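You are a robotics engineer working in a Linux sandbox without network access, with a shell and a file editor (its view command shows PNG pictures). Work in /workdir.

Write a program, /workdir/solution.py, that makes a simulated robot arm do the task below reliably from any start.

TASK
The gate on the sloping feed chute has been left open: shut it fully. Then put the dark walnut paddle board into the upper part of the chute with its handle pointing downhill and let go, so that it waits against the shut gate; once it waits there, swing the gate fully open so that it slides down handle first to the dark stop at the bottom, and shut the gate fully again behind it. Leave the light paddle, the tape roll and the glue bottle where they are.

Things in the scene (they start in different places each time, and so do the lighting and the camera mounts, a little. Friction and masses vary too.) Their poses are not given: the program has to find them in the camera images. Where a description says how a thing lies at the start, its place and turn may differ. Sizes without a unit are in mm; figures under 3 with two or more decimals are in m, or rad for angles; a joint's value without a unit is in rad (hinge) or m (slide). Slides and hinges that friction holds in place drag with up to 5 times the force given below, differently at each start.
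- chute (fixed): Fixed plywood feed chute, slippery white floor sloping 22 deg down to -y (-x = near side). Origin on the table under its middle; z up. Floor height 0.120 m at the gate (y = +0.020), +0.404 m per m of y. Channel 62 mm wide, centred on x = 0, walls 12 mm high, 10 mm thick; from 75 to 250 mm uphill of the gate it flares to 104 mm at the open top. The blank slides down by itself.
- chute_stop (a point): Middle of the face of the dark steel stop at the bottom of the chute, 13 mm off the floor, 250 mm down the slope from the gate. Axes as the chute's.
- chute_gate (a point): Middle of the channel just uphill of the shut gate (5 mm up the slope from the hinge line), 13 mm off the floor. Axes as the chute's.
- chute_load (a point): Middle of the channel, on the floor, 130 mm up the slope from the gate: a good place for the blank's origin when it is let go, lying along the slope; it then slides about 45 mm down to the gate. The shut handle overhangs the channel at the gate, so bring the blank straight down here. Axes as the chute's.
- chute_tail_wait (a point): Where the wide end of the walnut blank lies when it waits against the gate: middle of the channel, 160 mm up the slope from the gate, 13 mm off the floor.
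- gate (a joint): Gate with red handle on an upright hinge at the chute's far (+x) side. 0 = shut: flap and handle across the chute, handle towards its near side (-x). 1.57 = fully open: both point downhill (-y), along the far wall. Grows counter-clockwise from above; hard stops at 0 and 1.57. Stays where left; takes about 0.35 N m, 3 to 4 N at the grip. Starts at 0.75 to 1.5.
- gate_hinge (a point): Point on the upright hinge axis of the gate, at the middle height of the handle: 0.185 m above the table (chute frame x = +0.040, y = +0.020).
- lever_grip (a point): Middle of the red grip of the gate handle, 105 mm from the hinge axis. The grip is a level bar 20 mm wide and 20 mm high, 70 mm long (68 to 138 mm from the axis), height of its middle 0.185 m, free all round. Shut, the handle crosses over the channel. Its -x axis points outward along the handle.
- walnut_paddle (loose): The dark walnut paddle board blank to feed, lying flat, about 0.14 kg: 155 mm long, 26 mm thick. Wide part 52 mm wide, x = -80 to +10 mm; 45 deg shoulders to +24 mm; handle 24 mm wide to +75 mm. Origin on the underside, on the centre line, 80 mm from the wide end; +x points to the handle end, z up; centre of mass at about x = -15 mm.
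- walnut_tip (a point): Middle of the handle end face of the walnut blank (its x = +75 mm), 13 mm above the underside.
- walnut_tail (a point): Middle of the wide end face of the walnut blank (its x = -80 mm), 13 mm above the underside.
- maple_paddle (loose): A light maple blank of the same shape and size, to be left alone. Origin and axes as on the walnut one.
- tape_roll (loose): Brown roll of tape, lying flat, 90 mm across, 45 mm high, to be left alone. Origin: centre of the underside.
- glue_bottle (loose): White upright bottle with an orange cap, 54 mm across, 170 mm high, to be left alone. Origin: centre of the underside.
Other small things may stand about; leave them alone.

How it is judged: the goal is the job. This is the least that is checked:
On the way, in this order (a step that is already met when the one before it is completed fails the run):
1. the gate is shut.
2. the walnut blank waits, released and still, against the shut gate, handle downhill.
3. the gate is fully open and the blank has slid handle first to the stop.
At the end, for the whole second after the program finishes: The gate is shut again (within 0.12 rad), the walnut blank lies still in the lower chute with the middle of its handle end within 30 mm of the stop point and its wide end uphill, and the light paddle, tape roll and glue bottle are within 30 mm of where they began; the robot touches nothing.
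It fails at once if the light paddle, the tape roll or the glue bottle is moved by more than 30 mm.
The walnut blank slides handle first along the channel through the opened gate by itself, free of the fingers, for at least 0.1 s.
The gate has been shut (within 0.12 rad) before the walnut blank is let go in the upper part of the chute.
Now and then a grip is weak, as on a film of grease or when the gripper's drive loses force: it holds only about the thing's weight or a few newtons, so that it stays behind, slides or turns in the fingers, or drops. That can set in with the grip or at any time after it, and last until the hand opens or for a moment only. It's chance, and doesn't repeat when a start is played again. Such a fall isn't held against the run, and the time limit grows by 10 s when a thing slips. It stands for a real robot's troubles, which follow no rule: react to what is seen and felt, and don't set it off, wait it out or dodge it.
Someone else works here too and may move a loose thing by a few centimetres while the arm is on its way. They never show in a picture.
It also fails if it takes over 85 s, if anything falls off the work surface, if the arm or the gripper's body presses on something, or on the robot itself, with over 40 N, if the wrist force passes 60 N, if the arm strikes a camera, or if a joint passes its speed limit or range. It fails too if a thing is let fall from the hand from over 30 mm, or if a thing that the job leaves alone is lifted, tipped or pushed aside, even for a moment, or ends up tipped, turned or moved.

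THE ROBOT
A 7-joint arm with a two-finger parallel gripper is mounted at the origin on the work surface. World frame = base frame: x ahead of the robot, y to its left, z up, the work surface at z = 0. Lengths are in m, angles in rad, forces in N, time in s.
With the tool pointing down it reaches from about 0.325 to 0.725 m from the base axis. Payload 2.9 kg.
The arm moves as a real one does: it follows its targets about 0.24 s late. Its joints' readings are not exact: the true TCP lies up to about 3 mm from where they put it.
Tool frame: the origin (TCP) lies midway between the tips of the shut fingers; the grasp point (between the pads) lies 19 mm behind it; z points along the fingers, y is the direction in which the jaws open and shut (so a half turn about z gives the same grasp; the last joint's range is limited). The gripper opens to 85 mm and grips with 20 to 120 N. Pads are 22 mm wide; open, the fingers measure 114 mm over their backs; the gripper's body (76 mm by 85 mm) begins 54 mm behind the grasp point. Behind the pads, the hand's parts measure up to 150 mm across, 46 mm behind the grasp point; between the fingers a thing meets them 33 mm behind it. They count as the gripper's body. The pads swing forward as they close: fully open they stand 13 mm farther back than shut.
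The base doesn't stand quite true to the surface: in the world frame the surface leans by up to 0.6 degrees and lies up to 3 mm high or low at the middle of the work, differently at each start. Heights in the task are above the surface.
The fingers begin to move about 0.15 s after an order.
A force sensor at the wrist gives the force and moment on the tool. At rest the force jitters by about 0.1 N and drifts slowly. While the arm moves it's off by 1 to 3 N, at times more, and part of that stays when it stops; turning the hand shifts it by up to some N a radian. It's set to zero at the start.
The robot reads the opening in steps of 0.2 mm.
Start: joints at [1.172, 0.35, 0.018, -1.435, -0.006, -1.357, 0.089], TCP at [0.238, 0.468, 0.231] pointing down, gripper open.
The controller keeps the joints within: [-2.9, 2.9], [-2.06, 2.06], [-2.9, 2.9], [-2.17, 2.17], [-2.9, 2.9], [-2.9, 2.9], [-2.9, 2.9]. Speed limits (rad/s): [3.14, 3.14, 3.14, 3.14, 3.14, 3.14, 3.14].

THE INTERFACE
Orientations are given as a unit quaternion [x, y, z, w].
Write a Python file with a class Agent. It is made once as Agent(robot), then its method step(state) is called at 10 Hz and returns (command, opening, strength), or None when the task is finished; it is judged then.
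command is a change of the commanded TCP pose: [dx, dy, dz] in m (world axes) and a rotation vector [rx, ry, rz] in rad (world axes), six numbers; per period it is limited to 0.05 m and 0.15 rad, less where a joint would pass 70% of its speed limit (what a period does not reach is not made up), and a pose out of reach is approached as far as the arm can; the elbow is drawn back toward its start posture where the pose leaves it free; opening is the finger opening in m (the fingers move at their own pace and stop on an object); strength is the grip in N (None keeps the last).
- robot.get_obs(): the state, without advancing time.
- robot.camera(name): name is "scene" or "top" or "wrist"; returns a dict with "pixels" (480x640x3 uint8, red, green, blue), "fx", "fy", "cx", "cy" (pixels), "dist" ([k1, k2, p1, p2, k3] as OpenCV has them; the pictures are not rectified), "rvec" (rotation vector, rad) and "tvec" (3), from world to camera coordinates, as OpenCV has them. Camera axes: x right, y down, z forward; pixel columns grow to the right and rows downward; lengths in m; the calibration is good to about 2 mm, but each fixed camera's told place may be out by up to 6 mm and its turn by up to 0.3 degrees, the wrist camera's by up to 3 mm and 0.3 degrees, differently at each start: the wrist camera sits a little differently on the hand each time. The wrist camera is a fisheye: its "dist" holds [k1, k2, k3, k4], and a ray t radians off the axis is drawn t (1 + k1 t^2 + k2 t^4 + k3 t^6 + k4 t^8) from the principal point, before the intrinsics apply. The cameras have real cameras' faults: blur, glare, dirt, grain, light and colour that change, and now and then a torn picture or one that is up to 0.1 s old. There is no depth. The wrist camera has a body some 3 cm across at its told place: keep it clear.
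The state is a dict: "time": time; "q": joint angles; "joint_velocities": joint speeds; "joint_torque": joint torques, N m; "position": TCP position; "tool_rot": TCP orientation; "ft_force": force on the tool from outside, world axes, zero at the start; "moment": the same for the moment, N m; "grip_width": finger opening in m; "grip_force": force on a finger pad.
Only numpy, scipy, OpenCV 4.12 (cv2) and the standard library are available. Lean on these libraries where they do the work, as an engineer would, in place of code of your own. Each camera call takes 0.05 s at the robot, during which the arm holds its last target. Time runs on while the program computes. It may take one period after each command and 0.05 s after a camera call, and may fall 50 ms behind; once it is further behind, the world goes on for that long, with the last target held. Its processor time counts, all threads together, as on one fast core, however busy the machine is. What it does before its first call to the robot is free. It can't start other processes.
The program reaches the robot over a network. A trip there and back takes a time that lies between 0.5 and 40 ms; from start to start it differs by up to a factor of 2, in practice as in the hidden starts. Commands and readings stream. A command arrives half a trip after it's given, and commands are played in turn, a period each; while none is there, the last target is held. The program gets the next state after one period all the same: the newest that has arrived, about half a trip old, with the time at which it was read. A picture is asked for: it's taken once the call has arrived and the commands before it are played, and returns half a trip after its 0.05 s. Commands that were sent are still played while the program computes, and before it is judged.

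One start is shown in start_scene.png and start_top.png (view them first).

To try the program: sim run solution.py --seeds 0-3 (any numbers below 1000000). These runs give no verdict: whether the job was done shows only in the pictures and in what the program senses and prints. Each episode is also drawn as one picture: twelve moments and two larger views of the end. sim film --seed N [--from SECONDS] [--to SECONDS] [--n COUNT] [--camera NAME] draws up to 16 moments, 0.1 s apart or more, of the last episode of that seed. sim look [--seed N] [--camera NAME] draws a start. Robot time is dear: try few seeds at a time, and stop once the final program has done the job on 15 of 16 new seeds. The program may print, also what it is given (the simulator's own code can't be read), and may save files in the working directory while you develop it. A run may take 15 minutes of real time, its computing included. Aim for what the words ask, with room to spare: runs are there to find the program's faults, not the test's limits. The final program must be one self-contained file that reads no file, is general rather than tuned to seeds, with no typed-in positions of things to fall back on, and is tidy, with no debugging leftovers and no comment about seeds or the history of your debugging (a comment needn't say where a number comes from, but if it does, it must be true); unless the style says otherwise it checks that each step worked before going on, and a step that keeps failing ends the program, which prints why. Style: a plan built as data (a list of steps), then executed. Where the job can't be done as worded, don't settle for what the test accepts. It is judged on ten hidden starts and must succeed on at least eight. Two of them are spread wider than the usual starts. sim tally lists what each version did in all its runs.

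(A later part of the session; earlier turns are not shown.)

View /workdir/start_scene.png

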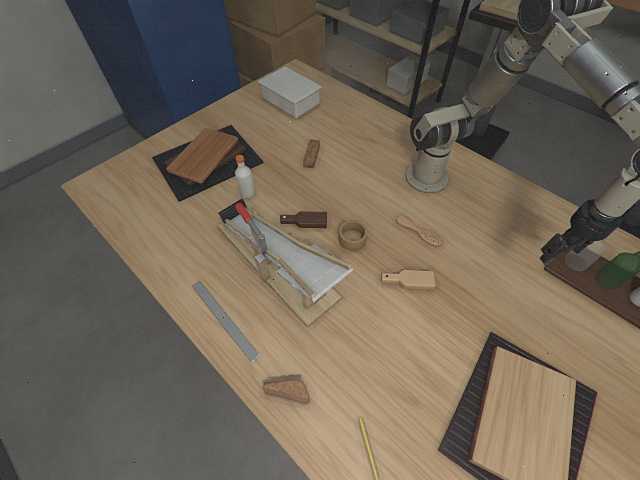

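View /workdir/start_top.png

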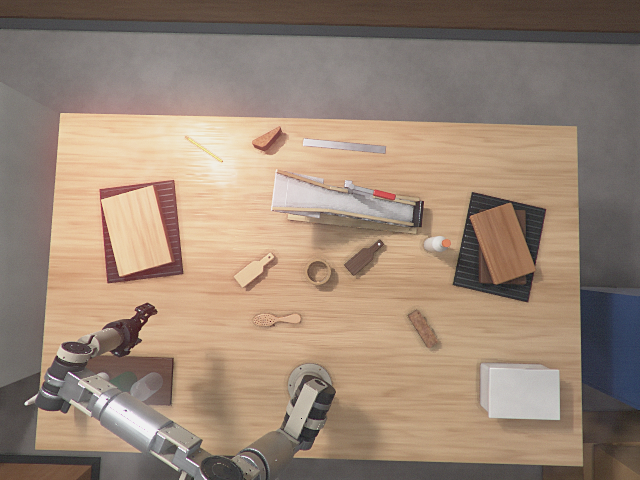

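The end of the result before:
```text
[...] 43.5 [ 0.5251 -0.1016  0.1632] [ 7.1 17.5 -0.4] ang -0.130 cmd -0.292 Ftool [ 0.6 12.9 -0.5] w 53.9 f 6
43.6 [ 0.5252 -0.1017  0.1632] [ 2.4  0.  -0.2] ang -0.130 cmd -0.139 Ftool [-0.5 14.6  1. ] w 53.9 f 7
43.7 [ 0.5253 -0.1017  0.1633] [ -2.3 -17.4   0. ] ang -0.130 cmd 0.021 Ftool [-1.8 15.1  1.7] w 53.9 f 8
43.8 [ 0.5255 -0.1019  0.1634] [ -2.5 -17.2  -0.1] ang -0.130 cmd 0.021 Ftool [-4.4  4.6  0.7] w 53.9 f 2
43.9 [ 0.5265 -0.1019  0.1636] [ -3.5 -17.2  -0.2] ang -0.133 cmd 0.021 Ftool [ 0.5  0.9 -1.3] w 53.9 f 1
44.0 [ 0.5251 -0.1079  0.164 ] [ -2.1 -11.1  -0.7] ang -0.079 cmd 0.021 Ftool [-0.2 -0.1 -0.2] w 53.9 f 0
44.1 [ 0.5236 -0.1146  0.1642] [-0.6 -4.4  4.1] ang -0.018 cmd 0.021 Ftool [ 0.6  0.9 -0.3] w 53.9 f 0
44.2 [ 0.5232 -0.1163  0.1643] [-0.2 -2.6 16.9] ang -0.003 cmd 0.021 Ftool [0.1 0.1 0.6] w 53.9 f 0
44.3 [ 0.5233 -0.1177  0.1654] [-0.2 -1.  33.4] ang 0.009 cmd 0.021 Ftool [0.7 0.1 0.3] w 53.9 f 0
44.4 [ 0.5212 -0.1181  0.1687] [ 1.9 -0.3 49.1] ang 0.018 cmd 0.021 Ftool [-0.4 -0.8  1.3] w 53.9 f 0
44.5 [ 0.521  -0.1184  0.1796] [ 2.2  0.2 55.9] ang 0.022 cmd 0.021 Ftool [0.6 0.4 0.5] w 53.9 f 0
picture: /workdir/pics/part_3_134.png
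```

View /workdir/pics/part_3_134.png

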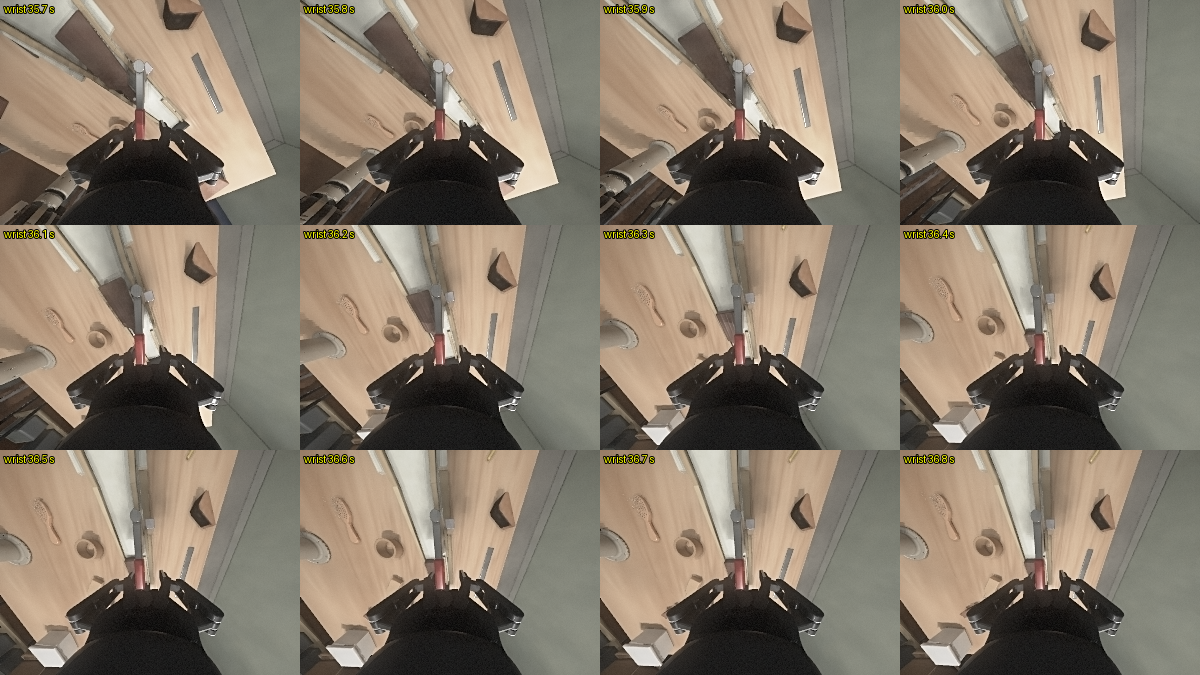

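```bash
cd /workdir; cat dev/p1.py dev/p2.py | grep -v "DBG" > solution.py; awk 'length>120{print FILENAME": "FNR}' solution.py; cat solution.py | head -470
```

```bash
cd /workdir; sed -n '471,$p' solution.py
```

```text
"""Feed the walnut blank through the gated chute.

The job is the list PLAN at the end of this file. Things are found by a coarse template search followed by
a fit of their known outlines to the edges in the pictures. Poses are 4x4 matrices; units are m, rad, N, s.
"""
from collections import Counter, deque, namedtuple
from copy import copy
from itertools import product

import cv2
import numpy as np
from scipy.ndimage import map_coordinates, maximum_filter
from scipy.optimize import least_squares
from scipy.spatial.transform import Rotation

cv2.setNumThreads(1)


# ---------------------------------------------------------------- poses

def pose(xyz=(0, 0, 0), turn=(0, 0, 0)):
    """Pose from a position and a rotation vector."""
    matrix = np.eye(4)
    matrix[:3, :3] = cv2.Rodrigues(np.array(turn, float))[0]
    matrix[:3, 3] = xyz
    return matrix


def shift(x=0.0, y=0.0, z=0.0):
    return pose((x, y, z))


def turn(x=0.0, y=0.0, z=0.0):
    return pose(turn=(x, y, z))


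inverse = np.linalg.inv


def place(frame, points):
    return np.asarray(points, float) @ frame[:3, :3].T + frame[:3, 3]


def heading(frame):
    return np.arctan2(frame[1, 0], frame[0, 0])


def difference(start, end):
    """Translation and rotation vector, in world axes, that lead from one pose to another."""
    return np.r_[end[:3, 3] - start[:3, 3], Rotation.from_matrix(end[:3, :3] @ start[:3, :3].T).as_rotvec()]


def moved(frame, delta):
    result = pose(turn=delta[3:]) @ frame
    result[:3, 3] = frame[:3, 3] + delta[:3]
    return result


def lattice(xs, ys, zs):
    return np.array(list(product(xs, ys, zs)), float)


# ---------------------------------------------------------------- shapes

SLOPE = shift(0, 0.020, 0.120) @ turn(x=np.radians(22))     # chute floor at the gate; y runs up the slope
HINGE = shift(0.040, 0.020, 0.185)
SLOPE_END = 0.250
WALL_HEIGHT = 0.012
GATE_SHUT, GATE_OPEN = 0.0, 1.57
GRIP_SPAN = (0.068, 0.138)

BLANK_OUTLINE = np.array([(-80, -26), (10, -26), (24, -12), (75, -12),
                          (75, 12), (24, 12), (10, 26), (-80, 26)]) / 1000
BLANK_THICKNESS, BLANK_WIDTH = 0.026, 0.052
BLANK_TIP, BLANK_BALANCE = 0.075, -0.015

TAPE_RADIUS, TAPE_HEIGHT = 0.045, 0.045
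BOTTLE_RADIUS, BOTTLE_HEIGHT = 0.027, 0.170

DARK, WHITE, WOOD, RED, WALNUT = range(5)                   # picture layers

# Samples along the edges of a solid: place, direction, the normals of the two faces that meet there,
# and the picture layer that is higher on the solid than beside it.
Edges = namedtuple('Edges', 'point along normal_a normal_b layer')


def side_edges(path, low, high, layer, spacing=0.005):
    """Upper and lower edges of the upright faces along a path that has the solid on its left."""
    rows = []
    for a, b in zip(np.array(path[:-1]), np.array(path[1:])):
        length = np.linalg.norm(b - a)
        along = np.r_[(b - a) / length, 0]
        outward = np.cross(along, (0, 0, 1))
        count = max(2, round(length / spacing))
        for share, (z, up) in product((np.arange(count) + 0.5) / count, ((low, -1), (high, 1))):
            rows.append((np.r_[a + share * (b - a), z], along, outward, (0, 0, up), layer))
    return Edges(*map(np.array, zip(*rows)))


def joined(*parts):
    return Edges(*map(np.concatenate, zip(*parts)))


def carried(frame, edges):
    return Edges(place(frame, edges.point), *(column @ frame[:3, :3].T for column in edges[1:4]), edges.layer)


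def closed(outline):
    return np.vstack([outline, outline[:1]])


def rectangle(x_low, x_high, half_y):
    return np.array([(x_low, -half_y), (x_high, -half_y), (x_high, half_y), (x_low, half_y)])


def half_channel(s):
    """Half the width of the channel, s up the slope from the gate."""
    return np.interp(s, (0.075, SLOPE_END), (0.031, 0.052))


def half_deck(s):
    """Half the width of the plate that carries the channel."""
    return 0.063 if s > 0.08 else half_channel(s) + 0.010


def wall_path(side, *stations):
    return [(side * half_channel(s), s) for s in stations]


CHUTE_EDGES = carried(SLOPE, joined(
    side_edges(wall_path(-1, -0.24, 0.075, 0.24), 0, WALL_HEIGHT, WOOD, 0.008),
    side_edges(wall_path(1, 0.24, 0.075, 0.02), 0, WALL_HEIGHT, WOOD, 0.008),
    side_edges(wall_path(1, -0.11, -0.24), 0, WALL_HEIGHT, WOOD, 0.008),
    side_edges([(0.045, SLOPE_END), (-0.045, SLOPE_END)], -0.006, 0, WHITE, 0.004),
    side_edges([(0.024, -SLOPE_END), (-0.024, -SLOPE_END)], 0, 0.03, DARK, 0.003)))
GRIP_OUTLINE = closed(rectangle(-0.137, -0.070, 0.009))     # a little inside the grip, whose corners are round
GRIP_EDGES = side_edges(GRIP_OUTLINE, -0.007, 0.007, RED, 0.004)
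GRIP_ENDS = joined(*(side_edges(GRIP_OUTLINE[k:k + 2], -0.007, 0.007, RED, 0.002) for k in (1, 3)))
BLANK_EDGES = side_edges(closed(BLANK_OUTLINE), 0.002, BLANK_THICKNESS - 0.002, WALNUT, 0.004)     # rounded too
HANDLE_SOLID = lattice((-0.142, 0.014), (-0.013, 0.013), (-0.011, 0.011))
CHUTE_SOLIDS = [place(SLOPE, lattice((-half, half), (s, s + 0.05), (-0.008, WALL_HEIGHT)))
                for s in np.arange(-SLOPE_END, SLOPE_END - 0.01, 0.05) for half in [half_deck(s + 0.025)]]


def gate_frame(chute, angle):
    return chute @ HINGE @ turn(z=angle)


# ---------------------------------------------------------------- pictures

class View:
    """One picture with its camera model and its colour layers (logarithmic, so exposure hardly matters)."""

    def __init__(self, shot, fisheye):
        self.lens = cv2.fisheye if fisheye else cv2
        self.matrix = np.array([[shot['fx'], 0, shot['cx']], [0, shot['fy'], shot['cy']], [0, 0, 1]])
        self.dist = np.array(shot['dist'], float)
        self.from_world = pose(shot['tvec'], shot['rvec'])
        self.centre = inverse(self.from_world)[:3, 3]
        pixels = cv2.GaussianBlur(cv2.medianBlur(shot['pixels'], 3).astype(np.float32), (0, 0), 0.7)
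        red, green, blue = cv2.split(np.log(pixels + 8))
        purple = np.clip(3 * (red - green) + 2 * (blue - green), -1, 1.2)      # tells walnut from shadow
        self.layers = {DARK: -green, WHITE: 2 * (blue - red) + green, WOOD: 2 * (red - blue), RED: red - green,
                       WALNUT: purple - green}
        self.clear = np.ones(red.shape, np.uint8)

    def correct(self, error):
        """Allow for a camera that sees everything displaced by the pose `error`."""
        self.from_world = self.from_world @ error
        self.centre = place(inverse(error), self.centre)

    def project(self, points):
        local = place(self.from_world, np.reshape(points, (-1, 3)))
        local[:, 2] = np.maximum(local[:, 2], 1e-3)
        pixels = self.lens.projectPoints(local[None], np.zeros(3), np.zeros(3), self.matrix, self.dist)[0]
        return pixels.reshape(np.shape(points)[:-1] + (2,))

    def without(self, frame, solids):
        """This view less what lies behind some convex solids, given by their corners in a frame."""
        view = copy(self)
        view.clear = self.clear.copy()
        for corners in solids:
            cv2.fillConvexPoly(view.clear, cv2.convexHull(np.int32(self.project(place(frame, corners)).round())), 0)
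        return view

    def read(self, layer, pixels):
        return map_coordinates(self.layers[layer], (pixels[..., 1], pixels[..., 0]), order=1, mode='nearest')

    def usable(self, pixels):
        return map_coordinates(self.clear, (pixels[..., 1], pixels[..., 0]), order=0) > 0

    def flatten(self, layer, corner, size, cell):
        """A layer redrawn on the xy plane of the pose `corner`, with hidden parts filled in neutrally."""
        to_camera = (self.from_world @ corner)[:3, (0, 1, 3)] * (cell, cell, 1)
        maps = self.lens.initUndistortRectifyMap(self.matrix, self.dist, inverse(to_camera), np.eye(3),
                                                 size, cv2.CV_32FC1)
        image = cv2.remap(self.layers[layer], *maps, cv2.INTER_LINEAR)
        seen = cv2.remap(self.clear, *maps, cv2.INTER_NEAREST) > 0
        return np.where(seen, image - np.median(image[seen]), 0) if seen.any() else np.zeros_like(image)


Fit = namedtuple('Fit', 'frame support')        # support: share of the outline that lies on picture edges
Match = namedtuple('Match', 'view point side normal target strength')
MIN_EDGE = 0.025                                # change of a layer per pixel


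def match_edges(view, edges, frame, reach):
    """For each sample on the silhouette, find the best step in the picture within `reach` across it."""
    sight = place(inverse(frame), view.centre) - edges.point
    on_outline = (np.sum(sight * edges.normal_a, 1) > 0) != (np.sum(sight * edges.normal_b, 1) > 0)
    point, along, normal_a, normal_b, layer = (column[on_outline] for column in edges)
    here, ahead, inside = view.project(place(frame, [point, point + 1e-3 * along,
                                                     point - 1e-3 * (normal_a + normal_b)]))
    normal = (ahead - here)[:, ::-1] * (1, -1)
    normal *= np.sign(np.sum(normal * (inside - here), 1))[:, None]
    normal /= np.linalg.norm(normal, axis=1)[:, None] + 1e-9
    span = max(2.0, reach * view.matrix[0, 0] / np.linalg.norm(view.centre - frame[:3, 3]))
    offsets = np.arange(-round(2 * span) - 2, round(2 * span) + 3) / 2
    lines = here[:, None] + offsets[:, None] * normal[:, None]
    offsets = offsets[2:-2]
    rise, needed = np.zeros((len(here), len(offsets))), np.zeros(len(here))
    for kind in set(layer):
        rows = layer == kind
        profile = view.read(kind, lines[rows])
        rise[rows] = (profile[:, 4:] - profile[:, :-4]) / 2
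        needed[rows] = max(MIN_EDGE, 0.22 * np.percentile(rise[rows].max(1), 75))
    best = np.argmax(rise * (1 - 0.3 * (offsets / span) ** 2), 1)
    peak = np.maximum(rise - 0.7 * rise[np.arange(len(best)), best][:, None], 0) + 1e-9
    peak *= np.abs(offsets - offsets[best][:, None]) <= 1.5
    target = here + (peak @ offsets / peak.sum(1))[:, None] * normal
    keep = view.usable(here) & view.usable(target)
    return Match(view, point[keep], normal_a[keep], normal[keep], target[keep], (rise.max(1) / needed)[keep])


def misfit(match, frame):
    if not len(match.point):
        return np.zeros(0)
    return np.sum((match.view.project(place(frame, match.point)) - match.target) * match.normal, 1)


def share_by_side(good, normals):
    """Share of good samples, in which short sides count nearly as much as long ones; 0 if little is in view."""
    if len(good) < 20:
        return 0.0
    _, side, counts = np.unique(normals.round(2) + 0.0, axis=0, return_inverse=True, return_counts=True)
    return float(np.average(good, weights=1 / (counts[side] + 3)))


def fit_edges(views, edges, guess, doubt, reaches=(0.010, 0.005, 0.003)):
    """Refine a pose on the picture edges. `doubt` is how far the guess may be out along and about its axes.

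    A seventh unknown, in pixels, takes up the even shrinking or swelling that blur gives to an outline.
    """
    def frame_of(x):
        return guess @ pose(*np.split(x[:6] * doubt, 2))

    def residuals(x):
        frame = frame_of(x)
        errors = np.concatenate([misfit(match, frame)[match.strength > 1] for match in matches]) + 0.3 * x[6]
        return np.r_[np.sign(errors) * np.sqrt(np.log1p((errors / slack) ** 2)), x]

    x = np.zeros(7)
    for reach in reaches:
        matches = [match_edges(view, edges, frame_of(x), reach) for view in views]
        slack = max(1.0, 250 * reach)
        x = least_squares(residuals, x, max_nfev=12, ftol=1e-3).x
    frame = frame_of(x)
    hits = np.concatenate([(np.abs(misfit(match, frame) + 0.3 * x[6]) < 1.5) * np.clip(match.strength - 0.5, 0, 1)
                           for match in matches])
    return Fit(frame, share_by_side(hits, np.concatenate([match.side for match in matches])))


def best_fit(fits):
    return max(fits, key=lambda fit: fit.support)


def peaks(score, count, apart):
    """Columns and rows of the highest local maxima."""
    rows, columns = np.nonzero(score == maximum_filter(score, apart))
    best = np.argsort(-score[rows, columns])[:count]
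    return list(zip(columns[best], rows[best]))


class Area:
    """A gridded rectangle in the xy plane of a pose."""

    def __init__(self, frame, half_x, half_y, cell):
        self.corner, self.cell = frame @ shift(-half_x, -half_y), cell
        self.size = round(2 * half_x / cell) + 1, round(2 * half_y / cell) + 1

    def image(self, view, layer, height):
        return view.flatten(layer, self.corner @ shift(z=height), self.size, self.cell)

    def frame_at(self, column, row):
        return self.corner @ shift(column * self.cell, row * self.cell)

    def spots(self, view, layer, height, radius):
        """Response to round patches of a layer."""
        image = self.image(view, layer, height)
        return cv2.GaussianBlur(image, (0, 0), 0.6 * radius / self.cell) - \
            cv2.GaussianBlur(image, (0, 0), 1.8 * radius / self.cell)


BENCH = Area(shift(x=0.48), 0.36, 0.56, 0.003)              # all that the arm can reach in front of it


def find_chute(views):
    """Chute pose from the fixed cameras: try all chute and gate angles around each red patch."""
    stations = np.linspace(-0.23, 0.23, 24)
    floor = place(SLOPE, [(k * half_channel(s), s, 0) for s in stations for k in (-0.5, 0.5)])
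    walls = place(SLOPE, [(k * (half_channel(s) + 0.005), s, WALL_HEIGHT) for s in stations for k in (-1, 1)])
    stop = place(SLOPE, lattice((-0.025, 0, 0.025), (-SLOPE_END - 0.005,), (0.02,)))
    grip = lattice(-np.linspace(GRIP_SPAN[0] + 0.008, GRIP_SPAN[1] - 0.008, 5), (0,), (0,))
    redness = np.min([BENCH.spots(view, RED, HINGE[2, 3], 0.015) for view in views], 0)
    shapes = []
    for yaw, angle in product(np.arange(-1.2, 1.21, 0.04), np.arange(0, 1.65, 0.1)):
        points = place(turn(z=yaw), np.vstack([floor, walls, stop, place(gate_frame(np.eye(4), angle), grip)]))
        middle = points[-len(grip):].mean(0) * (1, 1, 0)
        shapes.append((shift(*-middle) @ turn(z=yaw), points - middle))
    cuts = np.cumsum([len(floor), len(walls), len(stop)])
    found = []
    for spot in peaks(redness, 3, 15):
        origin = BENCH.frame_at(*spot)
        score = 0
        for view in views:
            on_floor, on_walls, on_stop, on_grip = np.split(
                view.project(place(origin, [points for _, points in shapes])), cuts, axis=1)
            score += (2 * (view.read(WOOD, on_walls).mean(1) - view.read(WOOD, on_floor).mean(1))
                      + 0.5 * (view.read(DARK, on_stop).mean(1) - view.read(DARK, on_floor).mean(1))
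                      + view.read(RED, on_grip).mean(1))
        found.append((score.max(), origin @ shapes[score.argmax()][0]))
    return fit_chute(views, max(found, key=lambda item: item[0])[1])


def fit_chute(views, chute, gate=None):
    """Refine the pose of the chute, which stands upright within the table's small lean.

    Its base plate has edges that run beside the walls, so the fit starts from several places.
    """
    edges = CHUTE_EDGES if gate is None else joined(CHUTE_EDGES, carried(HINGE @ turn(z=gate), GRIP_ENDS))
    upright = pose((*chute[:2, 3], 0), (0, 0, heading(chute)))
    doubt = np.array([0.02, 0.02, 0.002, 0.004, 0.002, 0.1])
    return best_fit(fit_edges(views, edges, upright @ shift(x) @ turn(z=yaw), doubt, (0.012, 0.006, 0.003))
                    for x, yaw in product((0, -0.012, 0.012), (0, -0.05, 0.05)))


def find_gate(views, chute):
    """Gate angle, and the support for it."""
    angles = np.arange(-0.1, 1.7, 0.03)
    bar = lattice(-np.linspace(GRIP_SPAN[0] + 0.005, GRIP_SPAN[1] - 0.005, 7), (-0.006, 0, 0.006), (0,))
    points = np.array([place(gate_frame(chute, angle), bar) for angle in angles])
    angle = angles[np.argmax(sum(view.read(RED, view.project(points)).mean(1) for view in views))]
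    fit = fit_edges(views, GRIP_EDGES, gate_frame(chute, angle),
                    np.array([0.002, 0.002, 0.001, 0, 0, 0.1]), (0.008, 0.004))
    return heading(inverse(chute) @ fit.frame), fit.support


def outline_kernel(outline, angle, cell):
    """Filter that gives the mean of a layer inside an outline less its mean just outside."""
    radius = round((np.abs(outline).max() + 0.02) / cell)
    corners = place(turn(z=angle), np.c_[outline, np.zeros(len(outline))])[:, :2] / cell + radius
    inside = cv2.fillPoly(np.zeros((2 * radius + 1,) * 2, np.uint8), [np.int32(corners * 16)], 1, shift=4)
    rim = (cv2.distanceTransform(1 - inside, cv2.DIST_L2, 3) < 0.014 / cell) & (inside == 0)
    return np.float32(inside / inside.sum() - rim / rim.sum()), np.float32(inside | rim)


def blank_guesses(views, area, count):
    """Poses on an area where the pictures are walnut-coloured in the shape of the blank."""
    image = np.mean([area.image(view, WALNUT, 0.7 * BLANK_THICKNESS) for view in views], 0, np.float32)
    angles = np.arange(0, 2 * np.pi, np.pi / 18)
    scores = []
    for angle in angles:
        kernel, window = outline_kernel(BLANK_OUTLINE, angle, area.cell)
        window /= window.sum()
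        spread = cv2.filter2D(image ** 2, -1, window) - cv2.filter2D(image, -1, window) ** 2
        scores.append(cv2.filter2D(image, -1, kernel) / np.sqrt(np.maximum(spread, 0) + 0.05 ** 2))
    scores = np.array(scores)
    return [area.frame_at(column, row) @ turn(z=angles[scores[:, row, column].argmax()])
            for column, row in peaks(scores.max(0), count, round(0.04 / area.cell))]


def walnut_likeness(view, frame):
    """How well, from 0 to 1, the picture shows an even dark top face with lighter ground beyond every side."""
    top = BLANK_EDGES.normal_b[:, 2] > 0
    point, outward = BLANK_EDGES.point[top], BLANK_EDGES.normal_a[top]
    sees_side = np.sum((place(inverse(frame), view.centre) - point) * outward, 1) > 0
    inside = view.project(place(frame, point - 0.006 * outward))
    outside = view.project(place(frame, point + 0.010 * outward - np.outer(sees_side, (0, 0, BLANK_THICKNESS))))
    seen = view.usable(inside) & view.usable(outside)
    if seen.sum() < 20:
        return 0.0
    face, rim = view.read(WALNUT, inside[seen]), view.read(WALNUT, outside[seen])
    contrast = max(np.median(face) - np.median(rim), 0.25)
    even = np.abs(face - np.median(face)) < 0.45 * contrast
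    lighter = np.median(face) - rim > 0.25 * contrast
    return even.mean() * share_by_side(lighter, outward[seen]) ** 2


SEEN, GLIMPSED = 0.55, 0.45     # least support for an outline in open view, and for one between the fingers

# Doubts about the pose of the blank: flat on a known surface, propped on something, and between the fingers.
LYING = np.array([0.02, 0.02, 0.002, 0.003, 0.003, 0.2])
PROPPED = np.array([0.02, 0.02, 0.01, 0.15, 0.1, 0.2])
HELD = np.array([0.01, 0.003, 0.003, 0.005, 0.01, 0.01])
WIDE = (0.02, 0.01, 0.005, 0.003)                           # search distances for a rough guess


def fit_blank(views, guess, doubt=LYING, slides=(0, -0.013, 0.013)):
    """The long sides fit anywhere along the blank, so the fit starts from several places."""
    return best_fit(fit_edges(views, BLANK_EDGES, guess @ shift(x), doubt) for x in slides)


def blank_near(view, frame, radius):
    """The blank lying on the xy plane of a pose, within about `radius` of its origin."""
    guesses = blank_guesses([view], Area(frame, radius + 0.06, radius + 0.06, 0.003), 2)
    return best_fit(fit_blank([view], guess @ turn(z=flip)) for guess in guesses for flip in (0, np.pi))


def rated(views, frame):
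    """A pose, rated by how much it looks like the walnut blank to the (at most two) cameras that see it best."""
    ratings = []
    for view in views:
        if view.usable(view.project(place(frame, BLANK_EDGES.point))).mean() > 0.6:
            fit = fit_edges([view], BLANK_EDGES, frame, LYING / 4, (0.008, 0.003))
            ratings.append(fit.support * walnut_likeness(view, fit.frame))
    best = sorted(ratings)[-2:]
    return Fit(frame, sum(best) / max(len(best), 1.2))


def blank_on_bench(views, chute):
    """The blank lying flat on the table."""
    views = [view.without(chute, CHUTE_SOLIDS) for view in views]
    return best_fit(rated(views, fit_blank(views, guess).frame) for guess in blank_guesses(views, BENCH, 6))


def blank_on_area(views, area):
    """The blank after a fall onto an area, flat or propped up."""
    guesses = [guess @ turn(z=flip) for some in (views, views[:1])
               for guess in blank_guesses(some, area, 2) for flip in (0, np.pi)]
    flat, propped = (fit_blank(views, best_fit(fit_edges(views, BLANK_EDGES, guess, doubt, WIDE)
                                               for guess in guesses).frame, doubt) for doubt in (LYING, PROPPED))
    return rated(views, (propped if propped.support > flat.support + 0.06 else flat).frame)


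def blank_anywhere(views, chute, around):
    """The blank on the table near the place `around`, on the chute, or failing that anywhere on the table."""
    beside_chute = [view.without(chute, CHUTE_SOLIDS) for view in views]
    fit = best_fit([blank_on_area(beside_chute, Area(shift(*around[:2]), 0.24, 0.30, 0.004)),
                    blank_on_area(views, Area(chute @ SLOPE, 0.12, 0.30, 0.004))])
    return fit if fit.support > SEEN else best_fit([fit, blank_on_bench(views, chute)])


def find_bottle(views, grip):
    """Foot of the glue bottle, from its orange cap: the best such patch that is not the gate's grip."""
    height = BOTTLE_HEIGHT - 0.007
    score = sum(np.sqrt(np.minimum(2 * BENCH.spots(view, RED, height, 0.013),
                                   BENCH.spots(view, WOOD, height, 0.013)).clip(0)) for view in views)
    feet = [BENCH.frame_at(*spot)[:3, 3] for spot in peaks(score, 6, 25)]
    return next(foot for foot in feet if np.linalg.norm((foot - grip)[:2]) > 0.08)


def find_tape(views):
    """Foot of the tape roll: the centre of the best ring of edges."""
    y, x = np.mgrid[-18:19, -18:19] * BENCH.cell
    band = np.abs(np.hypot(x, y) - TAPE_RADIUS + 0.006) < 0.009
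    bearing = 2 * np.arctan2(y, x)
    score = 0
    for view in views:
        image = BENCH.image(view, DARK, TAPE_HEIGHT)
        dx, dy = cv2.Sobel(image, -1, 1, 0), cv2.Sobel(image, -1, 0, 1)
```

```text
        energy = dx ** 2 + dy ** 2 + 0.15 ** 2
        score += (cv2.filter2D((dx ** 2 - dy ** 2) / energy, -1, band * np.cos(bearing))
                  + cv2.filter2D(2 * dx * dy / energy, -1, band * np.sin(bearing)))
    return BENCH.frame_at(*peaks(score, 1, 15)[0])[:3, 3]


# ---------------------------------------------------------------- the hand and what is in its way

DOWN = turn(x=np.pi)
LOAD = SLOPE @ shift(y=0.130) @ turn(z=-np.pi / 2)          # where the blank is let go, in the chute's frame
SHUT_HANDLE = place(HINGE, lattice(np.linspace(-GRIP_SPAN[1], 0.03, 15), (-0.01, 0.01), (0.012,)))


def hand_in_picture(opening):
    """Corners, in the tool frame, of convex solids that cover the hand as the wrist camera sees it."""
    gap = opening / 2
    solids = [lattice((-0.024, 0.024), (-0.045, 0.045), (-0.125, -0.096))]
    for side in (-1, 1):
        solids += [lattice((-0.011, 0.011), (side * (gap - 0.004), side * (gap + 0.012)), (-0.045, -0.003)),
                   np.vstack([lattice((-0.014, 0.014), (side * (gap - 0.003), side * (gap + 0.034)), (-0.045,)),
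                              lattice((-0.021, 0.021), (side * 0.006, side * 0.075), (-0.105,))])]
    return solids


def box_distance(frame, boxes, points):
    """Least distance from points to boxes that are given by opposite corners in a frame and mirrored in its y."""
    local = place(inverse(frame), points)[:, None]
    local[..., 1] = np.abs(local[..., 1])
    low, high = np.swapaxes(boxes, 0, 1)
    beyond = np.maximum(low - local, local - high)
    return np.min(np.linalg.norm(beyond.clip(0), axis=2) + beyond.max(2).clip(max=0), initial=np.inf)


def clearance(tool, opening, points):
    """Least distance from points to the fingers, their links, the body, the wrist and the camera."""
    gap, tip = opening / 2, -0.013 * (opening / 0.085) ** 2
    return box_distance(tool, [((-0.012, gap, -0.045), (0.012, gap + 0.015, tip)),
                               ((-0.020, -0.060, -0.060), (0.020, gap + 0.022, -0.045)),
                               ((-0.020, -0.075, -0.110), (0.020, 0.075, -0.058)),
                               ((-0.038, -0.043, -0.115), (0.038, 0.043, -0.073)),
                               ((-0.046, -0.046, -0.300), (0.046, 0.046, -0.115)),
                               ((0.035, -0.022, -0.170), (0.092, 0.022, -0.122))], points)


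def room_at_load(tool):
    """Clearance from the shut handle when the blank is laid in, for a tool pose in the blank's frame."""
    return clearance(LOAD @ tool, BLANK_WIDTH, SHUT_HANDLE)


def columns(tops):
    """Points on upright lines from the given tops down to the table."""
    points = np.vstack([tops - (0, 0, drop) for drop in np.arange(0, 0.24, 0.025)])
    return points[points[:, 2] > 0]


def cylinder(foot, radius, height):
    angles = np.linspace(0, 2 * np.pi, 24, endpoint=False)
    return columns(foot + np.c_[radius * np.cos(angles), radius * np.sin(angles), np.full(24, height)])


def chute_points():
    """Points on the chute in its own frame: walls, deck, stop, legs, base plate and shut handle."""
    stations = list(product(np.linspace(-0.26, 0.26, 40), (-1, 1)))
    walls = [(side * (half_channel(s) + out), s, WALL_HEIGHT) for s, side in stations for out in (0, 0.010)]
    deck = [(side * half_deck(s), s, z) for s, side in stations for z in (-0.010, 0)]
    top_end = lattice(np.linspace(-0.06, 0.06, 9), (SLOPE_END,), (-0.010, 0))
    stop = lattice(np.linspace(-0.045, 0.045, 7), (-SLOPE_END - 0.015, -SLOPE_END), (0.035,))
    legs = lattice((-0.034, 0.034), (-0.045, -0.02, 0.145, 0.175), (-0.010,))
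    base = lattice((-0.065, 0.065), np.linspace(-0.23, 0.22, 31), (0.012,))
    return np.vstack([place(SLOPE, np.vstack([walls, deck, top_end])),
                      columns(place(SLOPE, np.vstack([stop, legs]))), base, SHUT_HANDLE])


# A way of taking the blank: the tool pose in its frame, the opening, how far to one side the hand comes down
# (to pass under something that overhangs) and how far to that side it stays (closing then draws the blank over).
Grasp = namedtuple('Grasp', 'tool opening aside off_centre')
GRASP_HEIGHT = 0.008            # of the TCP above the blank's underside: the pads end level with the walls' tops
SIDE_ENTRY_HEIGHT = 0.025
AMPLE_ROOM = 0.020
# Cost (as room given up), opening, aside, off centre.
ENTRIES = [(0, 0.082, 0, 0), (0.003, 0.070, 0, 0),
           (0.004, 0.082, -0.035, 0), (0.004, 0.082, 0.035, 0),
           (0.009, 0.085, -0.035, -0.008), (0.009, 0.085, 0.035, 0.008)]


def way_in(blank, grasp):
    """Tool poses from beside or above the blank to around it."""
    stops = [(grasp.aside, SIDE_ENTRY_HEIGHT), (grasp.off_centre, SIDE_ENTRY_HEIGHT)] if grasp.aside else []
    return [blank @ shift(0, aside, height) @ grasp.tool for aside, height in stops + [(grasp.off_centre, 0)]]


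def room_for(blank, grasp, obstacles, needed):
    """Least clearance on the way to a grasp, up to ample; the search ends early once it is below `needed`."""
    room = min(AMPLE_ROOM, room_at_load(grasp.tool))
    if grasp.aside:
        room = min(room, box_distance(blank @ shift(0, grasp.aside, SIDE_ENTRY_HEIGHT),
                                      [((-0.080, -0.026, 0), (BLANK_TIP, 0.026, 0.25))], obstacles))
    descent = [blank @ shift(0, grasp.aside, height) @ grasp.tool for height in np.arange(0.05, 0.25, 0.045)]
    for tool in way_in(blank, grasp)[::-1] + descent:
        if room > needed:
            room = min(room, clearance(tool, grasp.opening, obstacles))
    return room


def choose_grasp(blank, obstacles):
    """The plainest grasp near the blank's balance point that leaves the hand room, and that room."""
    obstacles = obstacles[np.linalg.norm(obstacles[:, :2] - blank[:2, 3], axis=1) < 0.19]
    options = []
    for flip, offset, lean in product((0, np.pi), (0, -0.012, 0.008, -0.025), (0, -0.2, 0.2, -0.35, 0.35)):
        tool = (shift(BLANK_BALANCE + offset, 0, GRASP_HEIGHT + 0.012) @ turn(y=lean) @ shift(z=-0.012)
                @ turn(z=flip) @ DOWN)
        spin = abs(wrist_turn(blank @ tool))
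        options += [(0.3 * abs(offset) + 0.02 * abs(lean) + 0.001 * spin + cost, Grasp(tool, *entry))
                    for cost, *entry in ENTRIES if spin < 2.6]
    best, choice = -np.inf, None
    for cost, grasp in sorted(options, key=lambda option: option[0]):
        room = room_for(blank, grasp, obstacles, best + cost) if AMPLE_ROOM - cost > best else -np.inf
        if room - cost > best:
            best, choice = room - cost, (grasp, room)
    return choice


def wrapped(angle):
    return (angle + np.pi) % (2 * np.pi) - np.pi


def wrist_turn(tool):
    """Roughly the last joint's angle for a tool pose that points down."""
    return wrapped(np.arctan2(tool[1, 3], tool[0, 3]) - heading(tool))


# ---------------------------------------------------------------- motion

class Trouble(Exception):
    """A step did not work; the message says why."""


PERIOD = 0.1
SAFE_HEIGHT = 0.275


class Arm:
    """Motion primitives. Each is a generator that yields one command per period."""

    def __init__(self, robot):
        self.robot = robot
        self.state = self.tool = self.force = self.width = None
        self.target = None                      # where the arm will come to rest, as its own readings go
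        self.idle = 0                           # periods since the target last changed
        self.opening, self.strength = 0.085, 60.0

    def sense(self, state):
        self.state = state
        self.tool = pose(state['position'], Rotation.from_quat(state['tool_rot']).as_rotvec())
        self.force = np.array(state['ft_force'])
        self.width = state['grip_width']
        if self.target is None:
            self.target = self.tool

    def look(self, name):
        view = View(self.robot.camera(name), fisheye=name == 'wrist')
        return view.without(self.tool, hand_in_picture(self.width)) if name == 'wrist' else view

    def aim(self, target):
        delta, self.target = difference(self.target, target), target
        self.idle = self.idle + 1 if np.abs(delta).max() < 1e-6 else 0
        yield delta, self.opening, self.strength

    def wait(self, seconds):
        for _ in range(round(seconds / PERIOD)):
            yield from self.aim(self.target)

    def catch_up(self, seconds=0.5):
        """Wait until the target has stood for so long."""
        yield from self.wait(seconds - self.idle * PERIOD)

    def settle(self):
        """Come to rest and take out what is left of the arm's error."""
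        goal = self.target
        yield from self.catch_up(0.6)
        error = difference(self.tool, goal)
        if np.linalg.norm(error[:3]) > 0.002 or np.linalg.norm(error[3:]) > 0.015:
            self.target = self.tool
            yield from self.glide(goal, 0.2)
            yield from self.catch_up()

    def spin_to(self, goal):
        """Turn about the upright that keeps the last joint within its range."""
        sweep = np.arctan2(goal[1, 3], goal[0, 3]) - np.arctan2(self.target[1, 3], self.target[0, 3])
        return sweep - wrist_turn(goal) + wrist_turn(self.target)

    def line(self, goal, seconds):
        spin = np.r_[0, 0, 0, 0, 0, self.spin_to(goal)]
        rest = difference(moved(self.target, spin), goal)
        return [moved(moved(self.target, share * spin), share * rest) for share in eased(seconds)]

    def glide(self, goal, seconds):
        for target in self.line(goal, seconds):
            yield from self.aim(target)

    def move(self, goal, speed=0.28, limit=20.0, watch=None):
        """Straight move that backs off if the force changes by more than `limit`; `watch` is called all along."""
        delta = difference(self.target, goal)
        distance, angle = np.linalg.norm(delta[:3]), max(np.linalg.norm(delta[3:]), abs(self.spin_to(goal)))
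        if distance < 0.002 and angle < 0.02:
            return
        rest, passed = self.force, deque([self.target], 7)
        for target in self.line(goal, max(distance / speed, angle / 0.85, 2 * np.sqrt(distance), 0.2)):
            yield from self.aim(target)
            passed.append(target)
            if np.linalg.norm(self.force - rest) > limit:
                yield from self.glide(passed[0], 0.2)
                raise Trouble('the hand met something unexpected')
            if watch:
                watch()

    def touch_down(self, depth, speed):
        """Sink by at most `depth`, until something bears on the hand."""
        yield from self.catch_up(0.3)
        recent = deque([self.force[2]], 8)
        for _ in range(round(depth / speed / PERIOD)):
            yield from self.aim(shift(z=-speed * PERIOD) @ self.target)
            if self.force[2] - recent[0] > 2.5:
                yield from self.aim(shift(z=0.3 * speed) @ self.target)
                return
            recent.append(self.force[2])

    def travel(self, goal, watch=None, descent=0.2):
        """Up, across above everything, and down."""
        def high(frame):
            return frame if frame[2, 3] > SAFE_HEIGHT - 0.03 else shift(z=SAFE_HEIGHT - frame[2, 3]) @ frame

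        yield from self.move(high(self.target), limit=40, watch=watch)
        yield from self.move(high(goal), watch=watch)
        if high(goal) is not goal:
            yield from self.wait(0.2)
            yield from self.move(goal, descent, 10.0, watch)

    def grip(self, opening, strength):
        """Work the fingers and wait until they stand."""
        self.opening, self.strength = opening, strength
        yield from self.wait(0.3)
        for _ in range(15):
            width = self.width
            yield from self.wait(PERIOD)
            if abs(self.width - width) < 0.0003:
                break


def eased(seconds):
    shares = np.linspace(0, 1, int(np.ceil(seconds / PERIOD)) + 1)[1:]
    return shares ** 2 * (3 - 2 * shares)


# ---------------------------------------------------------------- the job

FORK_OPENING = 0.054            # the fingers straddle the grip loosely, so that the hinge guides the handle
FORK_PLAY = (FORK_OPENING - 0.020) / 2
FORK_RADIUS, FORK_DEPTH, FORK_HOVER = 0.112, 0.020, 0.070
GATE_TOLERANCE = 0.06
MOST_DRAG = 18.0                # of the hinge, at the fork
ARM_GIVE = 0.004                # rad of the gate per N

GRIP_STRENGTH = 70.0
FAR_LOOK, NEAR_LOOK = 0.115, 0.050      # heights above the grasp
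AT_GATE, AT_STOP = 0.005, -SLOPE_END


class Job:
    """What is known of the scene, and the actions and checks that the plan is made of."""

    def __init__(self, arm):
        self.arm = arm
        self.chute = self.gate = self.obstacles = None
        self.first_views = self.first_grip = self.overview = self.camera_errors = None
        self.blank = self.in_hand = self.picked_at = None
        self.way_out = []                       # poses that lead back out from around the blank, the next one last
        self.waiting = False

    def say(self, text):
        print(f"{self.arm.state['time']:5.1f} s  {text}")

    # The chute and its gate

    def survey(self):
        arm = self.arm
        if self.chute is None:
            yield from arm.wait(PERIOD)
            self.first_views = fixed = [arm.look('top'), arm.look('scene')]
            rough = find_chute(fixed)
            if rough.support < SEEN:
                raise Trouble('the fixed cameras do not see the chute')
            self.chute = rough.frame
            self.gate, _ = find_gate(fixed, self.chute)
            self.first_grip = self.fork(self.gate)[:3, 3]
        arm.opening = FORK_OPENING
        yield from arm.travel(self.chute @ shift(-0.085, 0.01, 0.30) @ DOWN)
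        yield from arm.settle()

    def check_chute(self):
        self.overview = self.arm.look('wrist')
        fit = fit_chute([self.overview], self.chute, self.gate)
        if fit.support < SEEN:
            raise Trouble('the wrist camera does not see the chute')
        self.chute = fit.frame
        yield from self.see_gate()

    def check_first_shutting(self):
        """With the gate shut, the hand is close over an open view of the channel: a second view for its fit."""
        yield from self.arm.catch_up()
        fit = fit_chute([self.overview, self.arm.look('wrist')], self.chute)
        if fit.support > SEEN:
            self.chute = fit.frame
        yield from self.check_gate(GATE_SHUT)

    def see_gate(self):
        for _ in range(3):
            yield from self.arm.catch_up()
            angle, support = find_gate([self.arm.look('wrist')], self.chute)
            if support > SEEN:
                self.gate = angle
                return
            yield from self.arm.wait(0.2)
        raise Trouble('the gate handle is not seen')

    def fork(self, angle, aside=0.0, above=-FORK_DEPTH):
        """Tool pose at the grip, with the camera on the hinge side."""
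        return gate_frame(self.chute, angle) @ shift(-FORK_RADIUS, -aside, above) @ DOWN

    def swing(self, goal):
        """Straddle the grip, push it round to one of its stops and lift off."""
        arm = self.arm
        yield from arm.travel(self.fork(self.gate, above=FORK_HOVER))
        arm.opening, arm.strength = FORK_OPENING, 100.0
        yield from self.see_gate()
        yield from arm.move(self.fork(self.gate, above=0.012))
        yield from arm.move(self.fork(self.gate), speed=0.04, limit=8)
        yield from arm.catch_up(0.2)
        yield from self.push_to_stop(goal)
        yield from arm.glide(self.fork(self.gate), 0.2)
        yield from arm.wait(0.3)
        yield from arm.move(self.fork(self.gate, above=FORK_HOVER), limit=40)

    def push_to_stop(self, goal):
        """Sweep briskly to just short of the stop, then creep on until the push exceeds the hinge's drag.

        The arm lags and gives under the load, so its target leads it along the tangent of the handle's circle.
        """
        arm, way = self.arm, 1 if goal == GATE_OPEN else -1
        rest, play = arm.force, FORK_PLAY / FORK_RADIUS
        angle, lead = self.gate, self.gate - way * play
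        stride, crept, drags = 0.0, 0, []
        while crept < 70:
            x, y, _ = place(inverse(self.chute @ HINGE), arm.tool[:3, 3])
            here = np.arctan2(-y, -x) - way * play
            self.gate = np.clip(way * max(way * here, way * self.gate), GATE_SHUT, GATE_OPEN)
            left = abs(goal - self.gate)
            push = -way * (arm.force - rest) @ arm.tool[:3, 1]
            if left > 0.12 and push > 1.5:
                drags.append(push)
            drag = np.median(drags[-10:]) if len(drags) > 2 else None
            if push > (drag or MOST_DRAG) + (5 if left < 0.12 else 15) or np.linalg.norm(arm.force - rest) > 42:
                return
            to_sweep = way * (goal - lead) - 0.02 + ARM_GIVE * (drag or 0)
            if to_sweep > 0.005 and not crept:
                stride = min(stride + 0.025, 0.12, to_sweep)
            else:
                crept += 1
                stride = 0.0 if crept < 4 else np.clip(0.12 * left, 0.009, 0.03)
            lead += way * stride
            ahead = self.gate + way * min(way * (lead - self.gate), 0.03 + 3.3 * stride, left)
            angle += way * np.clip(way * (ahead - angle), 0, 0.13)
            yield from arm.aim(self.fork(angle, way * FORK_PLAY + FORK_RADIUS * (lead - angle)))

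    def gate_at(self, goal):
        return abs(self.gate - goal) < GATE_TOLERANCE

    def check_gate(self, goal):
        yield from self.see_gate()
        if not self.gate_at(goal):
            raise Trouble(f'the gate stands at {self.gate:.2f} rad, not at {goal:.2f}')
        self.say(f'  the gate stands at {self.gate:.2f} rad')

    # The blank

    def find_blank(self):
        """The first time, from the opening pictures; after a mishap, from a fresh look with all cameras."""
        arm = self.arm
        if self.obstacles is None:
            self.camera_errors = [shift(*(fit_chute([view], self.chute).frame - self.chute)[:3, 3])
                                  for view in self.first_views]
            fixed = self.lined_up(self.first_views)
            views = fixed + [self.overview]
            bottle = find_bottle(views, self.first_grip)
            self.obstacles = np.vstack([place(self.chute, chute_points()),
                                        cylinder(bottle, BOTTLE_RADIUS + 0.003, BOTTLE_HEIGHT),
                                        cylinder(find_tape(fixed), TAPE_RADIUS, TAPE_HEIGHT)])
            fit = blank_on_bench(views, self.chute)
        else:
            yield from self.empty_hand()
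            around = (arm.tool if self.blank is None else self.blank)[:3, 3]
            yield from arm.travel(shift(0.41, np.clip(around[1], -0.25, 0.25), 0.35) @ DOWN)
            yield from arm.catch_up(0.7)
            views = [self.blank_view()] + self.lined_up([self.blank_view('top'), self.blank_view('scene')])
            fit = blank_anywhere(views, self.chute, around)
        if fit.support < GLIMPSED:
            raise Trouble('the walnut blank is not seen')
        self.blank = fit.frame
        self.waiting = self.lies_in_channel(fit.frame, AT_GATE)

    def lined_up(self, fixed_views):
        for view, error in zip(fixed_views, self.camera_errors):
            view.correct(error)
        return fixed_views

    def blank_view(self, name='wrist'):
        """A picture with the gate's handle left out, since that may lie over the blank."""
        return self.arm.look(name).without(gate_frame(self.chute, self.gate), [HANDLE_SOLID])

    def empty_hand(self):
        """Open the fingers; anything that hangs in them is first set down where it was picked up."""
        arm = self.arm
        if arm.opening == 0:
            yield from arm.grip(0.0, GRIP_STRENGTH)
            away = (arm.tool - self.picked_at)[:3, 3]
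            if arm.width > 0.01 and (away[2] > 0.01 or np.linalg.norm(away) > 0.05):
                yield from self.back_out()
                above = shift(z=NEAR_LOOK) @ self.picked_at
                if np.linalg.norm((arm.target - above)[:3, 3]) > 0.03:
                    yield from arm.travel(shift(z=0.03) @ above)
                yield from arm.touch_down((arm.target - self.picked_at)[2, 3], 0.025)
                self.blank = arm.tool @ self.in_hand
            yield from arm.grip(BLANK_WIDTH + 0.018, 20.0)
        yield from self.back_out()

    def back_out(self, watch=None):
        while self.way_out:
            yield from self.arm.move(self.way_out[-1], 0.15, 30.0, watch)
            self.way_out.pop()

    def see_blank(self, search):
        """The blank's pose by the wrist camera and how far that is from the pose held so far; None if not seen."""
        view = self.blank_view()
        fit = fit_blank([view], self.blank, slides=(0, -0.015, 0.015, -0.03, 0.03))
        if search and fit.support < 0.75:
            fit = best_fit([fit, blank_near(view, self.blank, 0.09)])
        change = difference(self.blank, fit.frame)
        if fit.support < (SEEN if search else GLIMPSED):
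            return None, np.inf
        return fit.frame, np.linalg.norm(change[:2]) + 0.05 * abs(change[5])

    def hover(self):
        """Come to just above the blank in two stages, looking at each, since it may be moved meanwhile."""
        arm, height, error = self.arm, FAR_LOOK, np.inf
        for _ in range(6):
            if error > 0.008:
                grasp, room = choose_grasp(self.blank, self.obstacles)
                if room < -0.003:
                    raise Trouble('there is no room for the hand around the blank')
            arm.opening, speed = grasp.opening, 0.2 if room > 0.012 else 0.05
            goal = self.blank @ shift(0, grasp.aside, height) @ grasp.tool
            tight = error > 0.008 and (grasp.aside or room < AMPLE_ROOM)
            if arm.target[2, 3] > SAFE_HEIGHT - 0.03 or abs(arm.spin_to(goal)) > 1.0 or tight:
                yield from arm.travel(goal, descent=speed)
            else:
                yield from arm.move(goal, speed, 10.0)
            yield from arm.settle() if height == NEAR_LOOK else arm.catch_up()
            seen, error = self.see_blank(search=True)
            if seen is None and height == FAR_LOOK:
                raise Trouble('the blank is not where it was seen')
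            self.blank = self.blank if seen is None else seen
            if height == NEAR_LOOK and error < 0.005:
                return grasp
            height = FAR_LOOK if seen is None else NEAR_LOOK
        raise Trouble('the blank does not lie still')

    def pick(self):
        arm = self.arm
        grasp = yield from self.hover()
        for goal in way_in(self.blank, grasp):
            self.way_out.append(arm.target)
            yield from arm.move(goal, 0.04, 8.0)
        yield from arm.catch_up()
        if self.see_blank(search=False)[1] > 0.008:
            raise Trouble('the blank has moved')
        self.in_hand, self.picked_at = inverse(grasp.tool), self.blank @ shift(y=grasp.aside) @ grasp.tool
        yield from arm.grip(0.0, GRIP_STRENGTH)
        self.feel_blank()
        if arm.state['grip_force'] < 0.3 * GRIP_STRENGTH:
            raise Trouble('the grip is weak')
        yield from self.back_out(self.feel_blank)

    def feel_blank(self):
        if abs(self.arm.width - BLANK_WIDTH) > 0.006:
            raise Trouble(f'the blank is not between the pads (opening {1000 * self.arm.width:.0f} mm)')
        self.blank = self.arm.tool @ self.in_hand

    def check_held(self):
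        """See how the blank lies in the hand, and allow for it if it has slid or turned a little."""
        arm = self.arm
        for _ in range(2):
            yield from arm.catch_up(0.4)
            view = self.blank_view()
            self.feel_blank()
            fit = fit_blank([view], self.blank, HELD)
            if fit.support < 0.6:
                pivot = arm.tool @ shift(z=-0.012)
                turned = best_fit(fit_blank([view], pivot @ turn(y=pitch) @ inverse(pivot) @ self.blank, HELD)
                                  for pitch in (-0.2, 0.2, -0.32, 0.32, -0.5, 0.5))
                fit = turned if turned.support > fit.support + 0.2 else fit
            in_hand = inverse(arm.tool) @ fit.frame
            change = difference(self.in_hand, in_hand)
            if fit.support > GLIMPSED and abs(change[4]) < 0.4 and room_at_load(inverse(in_hand)) > 0.005:
                if np.hypot(change[0], change[2]) > 0.006 or abs(change[4]) > 0.1:
                    self.in_hand = shift(y=-change[1]) @ in_hand        # the pads keep it centred
                return
            yield from arm.wait(0.2)
        raise Trouble('the blank has slipped in the hand')

    def over_load(self, height):
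        return shift(z=height) @ self.chute @ LOAD @ inverse(self.in_hand)

    def carry(self):
        yield from self.arm.travel(self.over_load(0.03), self.feel_blank)
        yield from self.arm.settle()

    def lay(self):
        """Straight down until the blank rests on the floor, then let it slide out from between the fingers."""
        arm = self.arm
        yield from arm.move(self.over_load(0.012), speed=0.04, limit=8, watch=self.feel_blank)
        yield from arm.touch_down(0.024, 0.016)
        yield from arm.grip(BLANK_WIDTH + 0.010, 20.0)
        yield from arm.move(arm.target @ shift(z=-0.04), limit=40)

    def lies_in_channel(self, blank, station):
        """Whether a blank lies on the floor, handle downhill, with its tip `station` up the slope from the gate."""
        on_slope = inverse(self.chute @ SLOPE) @ blank
        tip = place(on_slope, (BLANK_TIP, 0, 0))
        return abs(tip[0]) < 0.025 and abs(tip[1] - station) < 0.02 and on_slope[1, 0] < -0.97 and on_slope[2, 2] > 0.99

    def check_blank(self, station, where):
        expected = self.chute @ SLOPE @ shift(y=station + BLANK_TIP) @ turn(z=-np.pi / 2)
        for aside in (0.0, 0.04, -0.04):
            yield from self.arm.move(self.fork(self.gate, -aside, FORK_HOVER))
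            yield from self.arm.catch_up()
            view = self.blank_view()
            fit = best_fit(fit_edges([view], BLANK_EDGES, expected @ shift(y=offset) @ turn(z=skew), LYING)
                           for offset, skew in ((0, 0), (0, 0.12), (0, -0.12), (0.01, 0), (-0.01, 0)))
            likeness = walnut_likeness(view, fit.frame)
            if fit.support > SEEN and likeness > 0.2 and self.lies_in_channel(fit.frame, station):
                self.blank = fit.frame
                return
        raise Trouble(f'the blank is not seen {where}')

    def return_to_gate(self):
        yield from self.arm.travel(self.fork(self.gate, above=FORK_HOVER))
        self.arm.opening = FORK_OPENING
        yield from self.see_gate()


# A step is an action and the check of it. If either fails, the plan goes on from the step named `again`
# (by default the same one). A step is left out if its `unless` holds.
Step = namedtuple('Step', 'name action check again unless', defaults=(None, None, None))
TRIES = 4

PLAN = [
    Step('find the chute', Job.survey, Job.check_chute),
    Step('shut the gate', lambda job: job.swing(GATE_SHUT), Job.check_first_shutting),
    Step('find the blank', Job.find_blank),
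    Step('pick it up', Job.pick, Job.check_held, 'find the blank', lambda job: job.waiting),
    Step('carry it over the chute', Job.carry, Job.check_held, 'find the blank', lambda job: job.waiting),
    Step('lay it in', Job.lay, None, 'find the blank', lambda job: job.waiting),
    Step('return to the gate', Job.return_to_gate),
    Step('shut the gate if it was knocked', lambda job: job.swing(GATE_SHUT), lambda job: job.check_gate(GATE_SHUT),
         unless=lambda job: job.gate_at(GATE_SHUT)),
    Step('see the blank wait', None, lambda job: job.check_blank(AT_GATE, 'at the gate'), 'find the blank'),
    Step('open the gate', lambda job: job.swing(GATE_OPEN), lambda job: job.check_gate(GATE_OPEN)),
    Step('see the blank arrive', None, lambda job: job.check_blank(AT_STOP, 'at the stop')),
    Step('shut the gate behind it', lambda job: job.swing(GATE_SHUT), lambda job: job.check_gate(GATE_SHUT)),
]


class Agent:
    def __init__(self, robot):
        self.arm = Arm(robot)
        self.job = Job(self.arm)
        self.commands = self.execute(PLAN)

    def step(self, state):
        self.arm.sense(state)
        return next(self.commands, None)

    def execute(self, plan):
        job, names = self.job, [step.name for step in plan]
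        index, failures = 0, Counter()
        while index < len(plan):
            step = plan[index]
            index += 1
            if step.unless and step.unless(job):
                continue
            job.say(step.name)
            try:
                for part in filter(None, (step.action, step.check)):
                    yield from part(job)
            except Trouble as trouble:
                failures[step.name] += 1
                if failures[step.name] == TRIES:
                    job.say(f'giving up: "{step.name}" failed {TRIES} times; {trouble}')
                    return
                job.say(f'  {trouble}')
                index = names.index(step.again or step.name)
        job.say('done')
```

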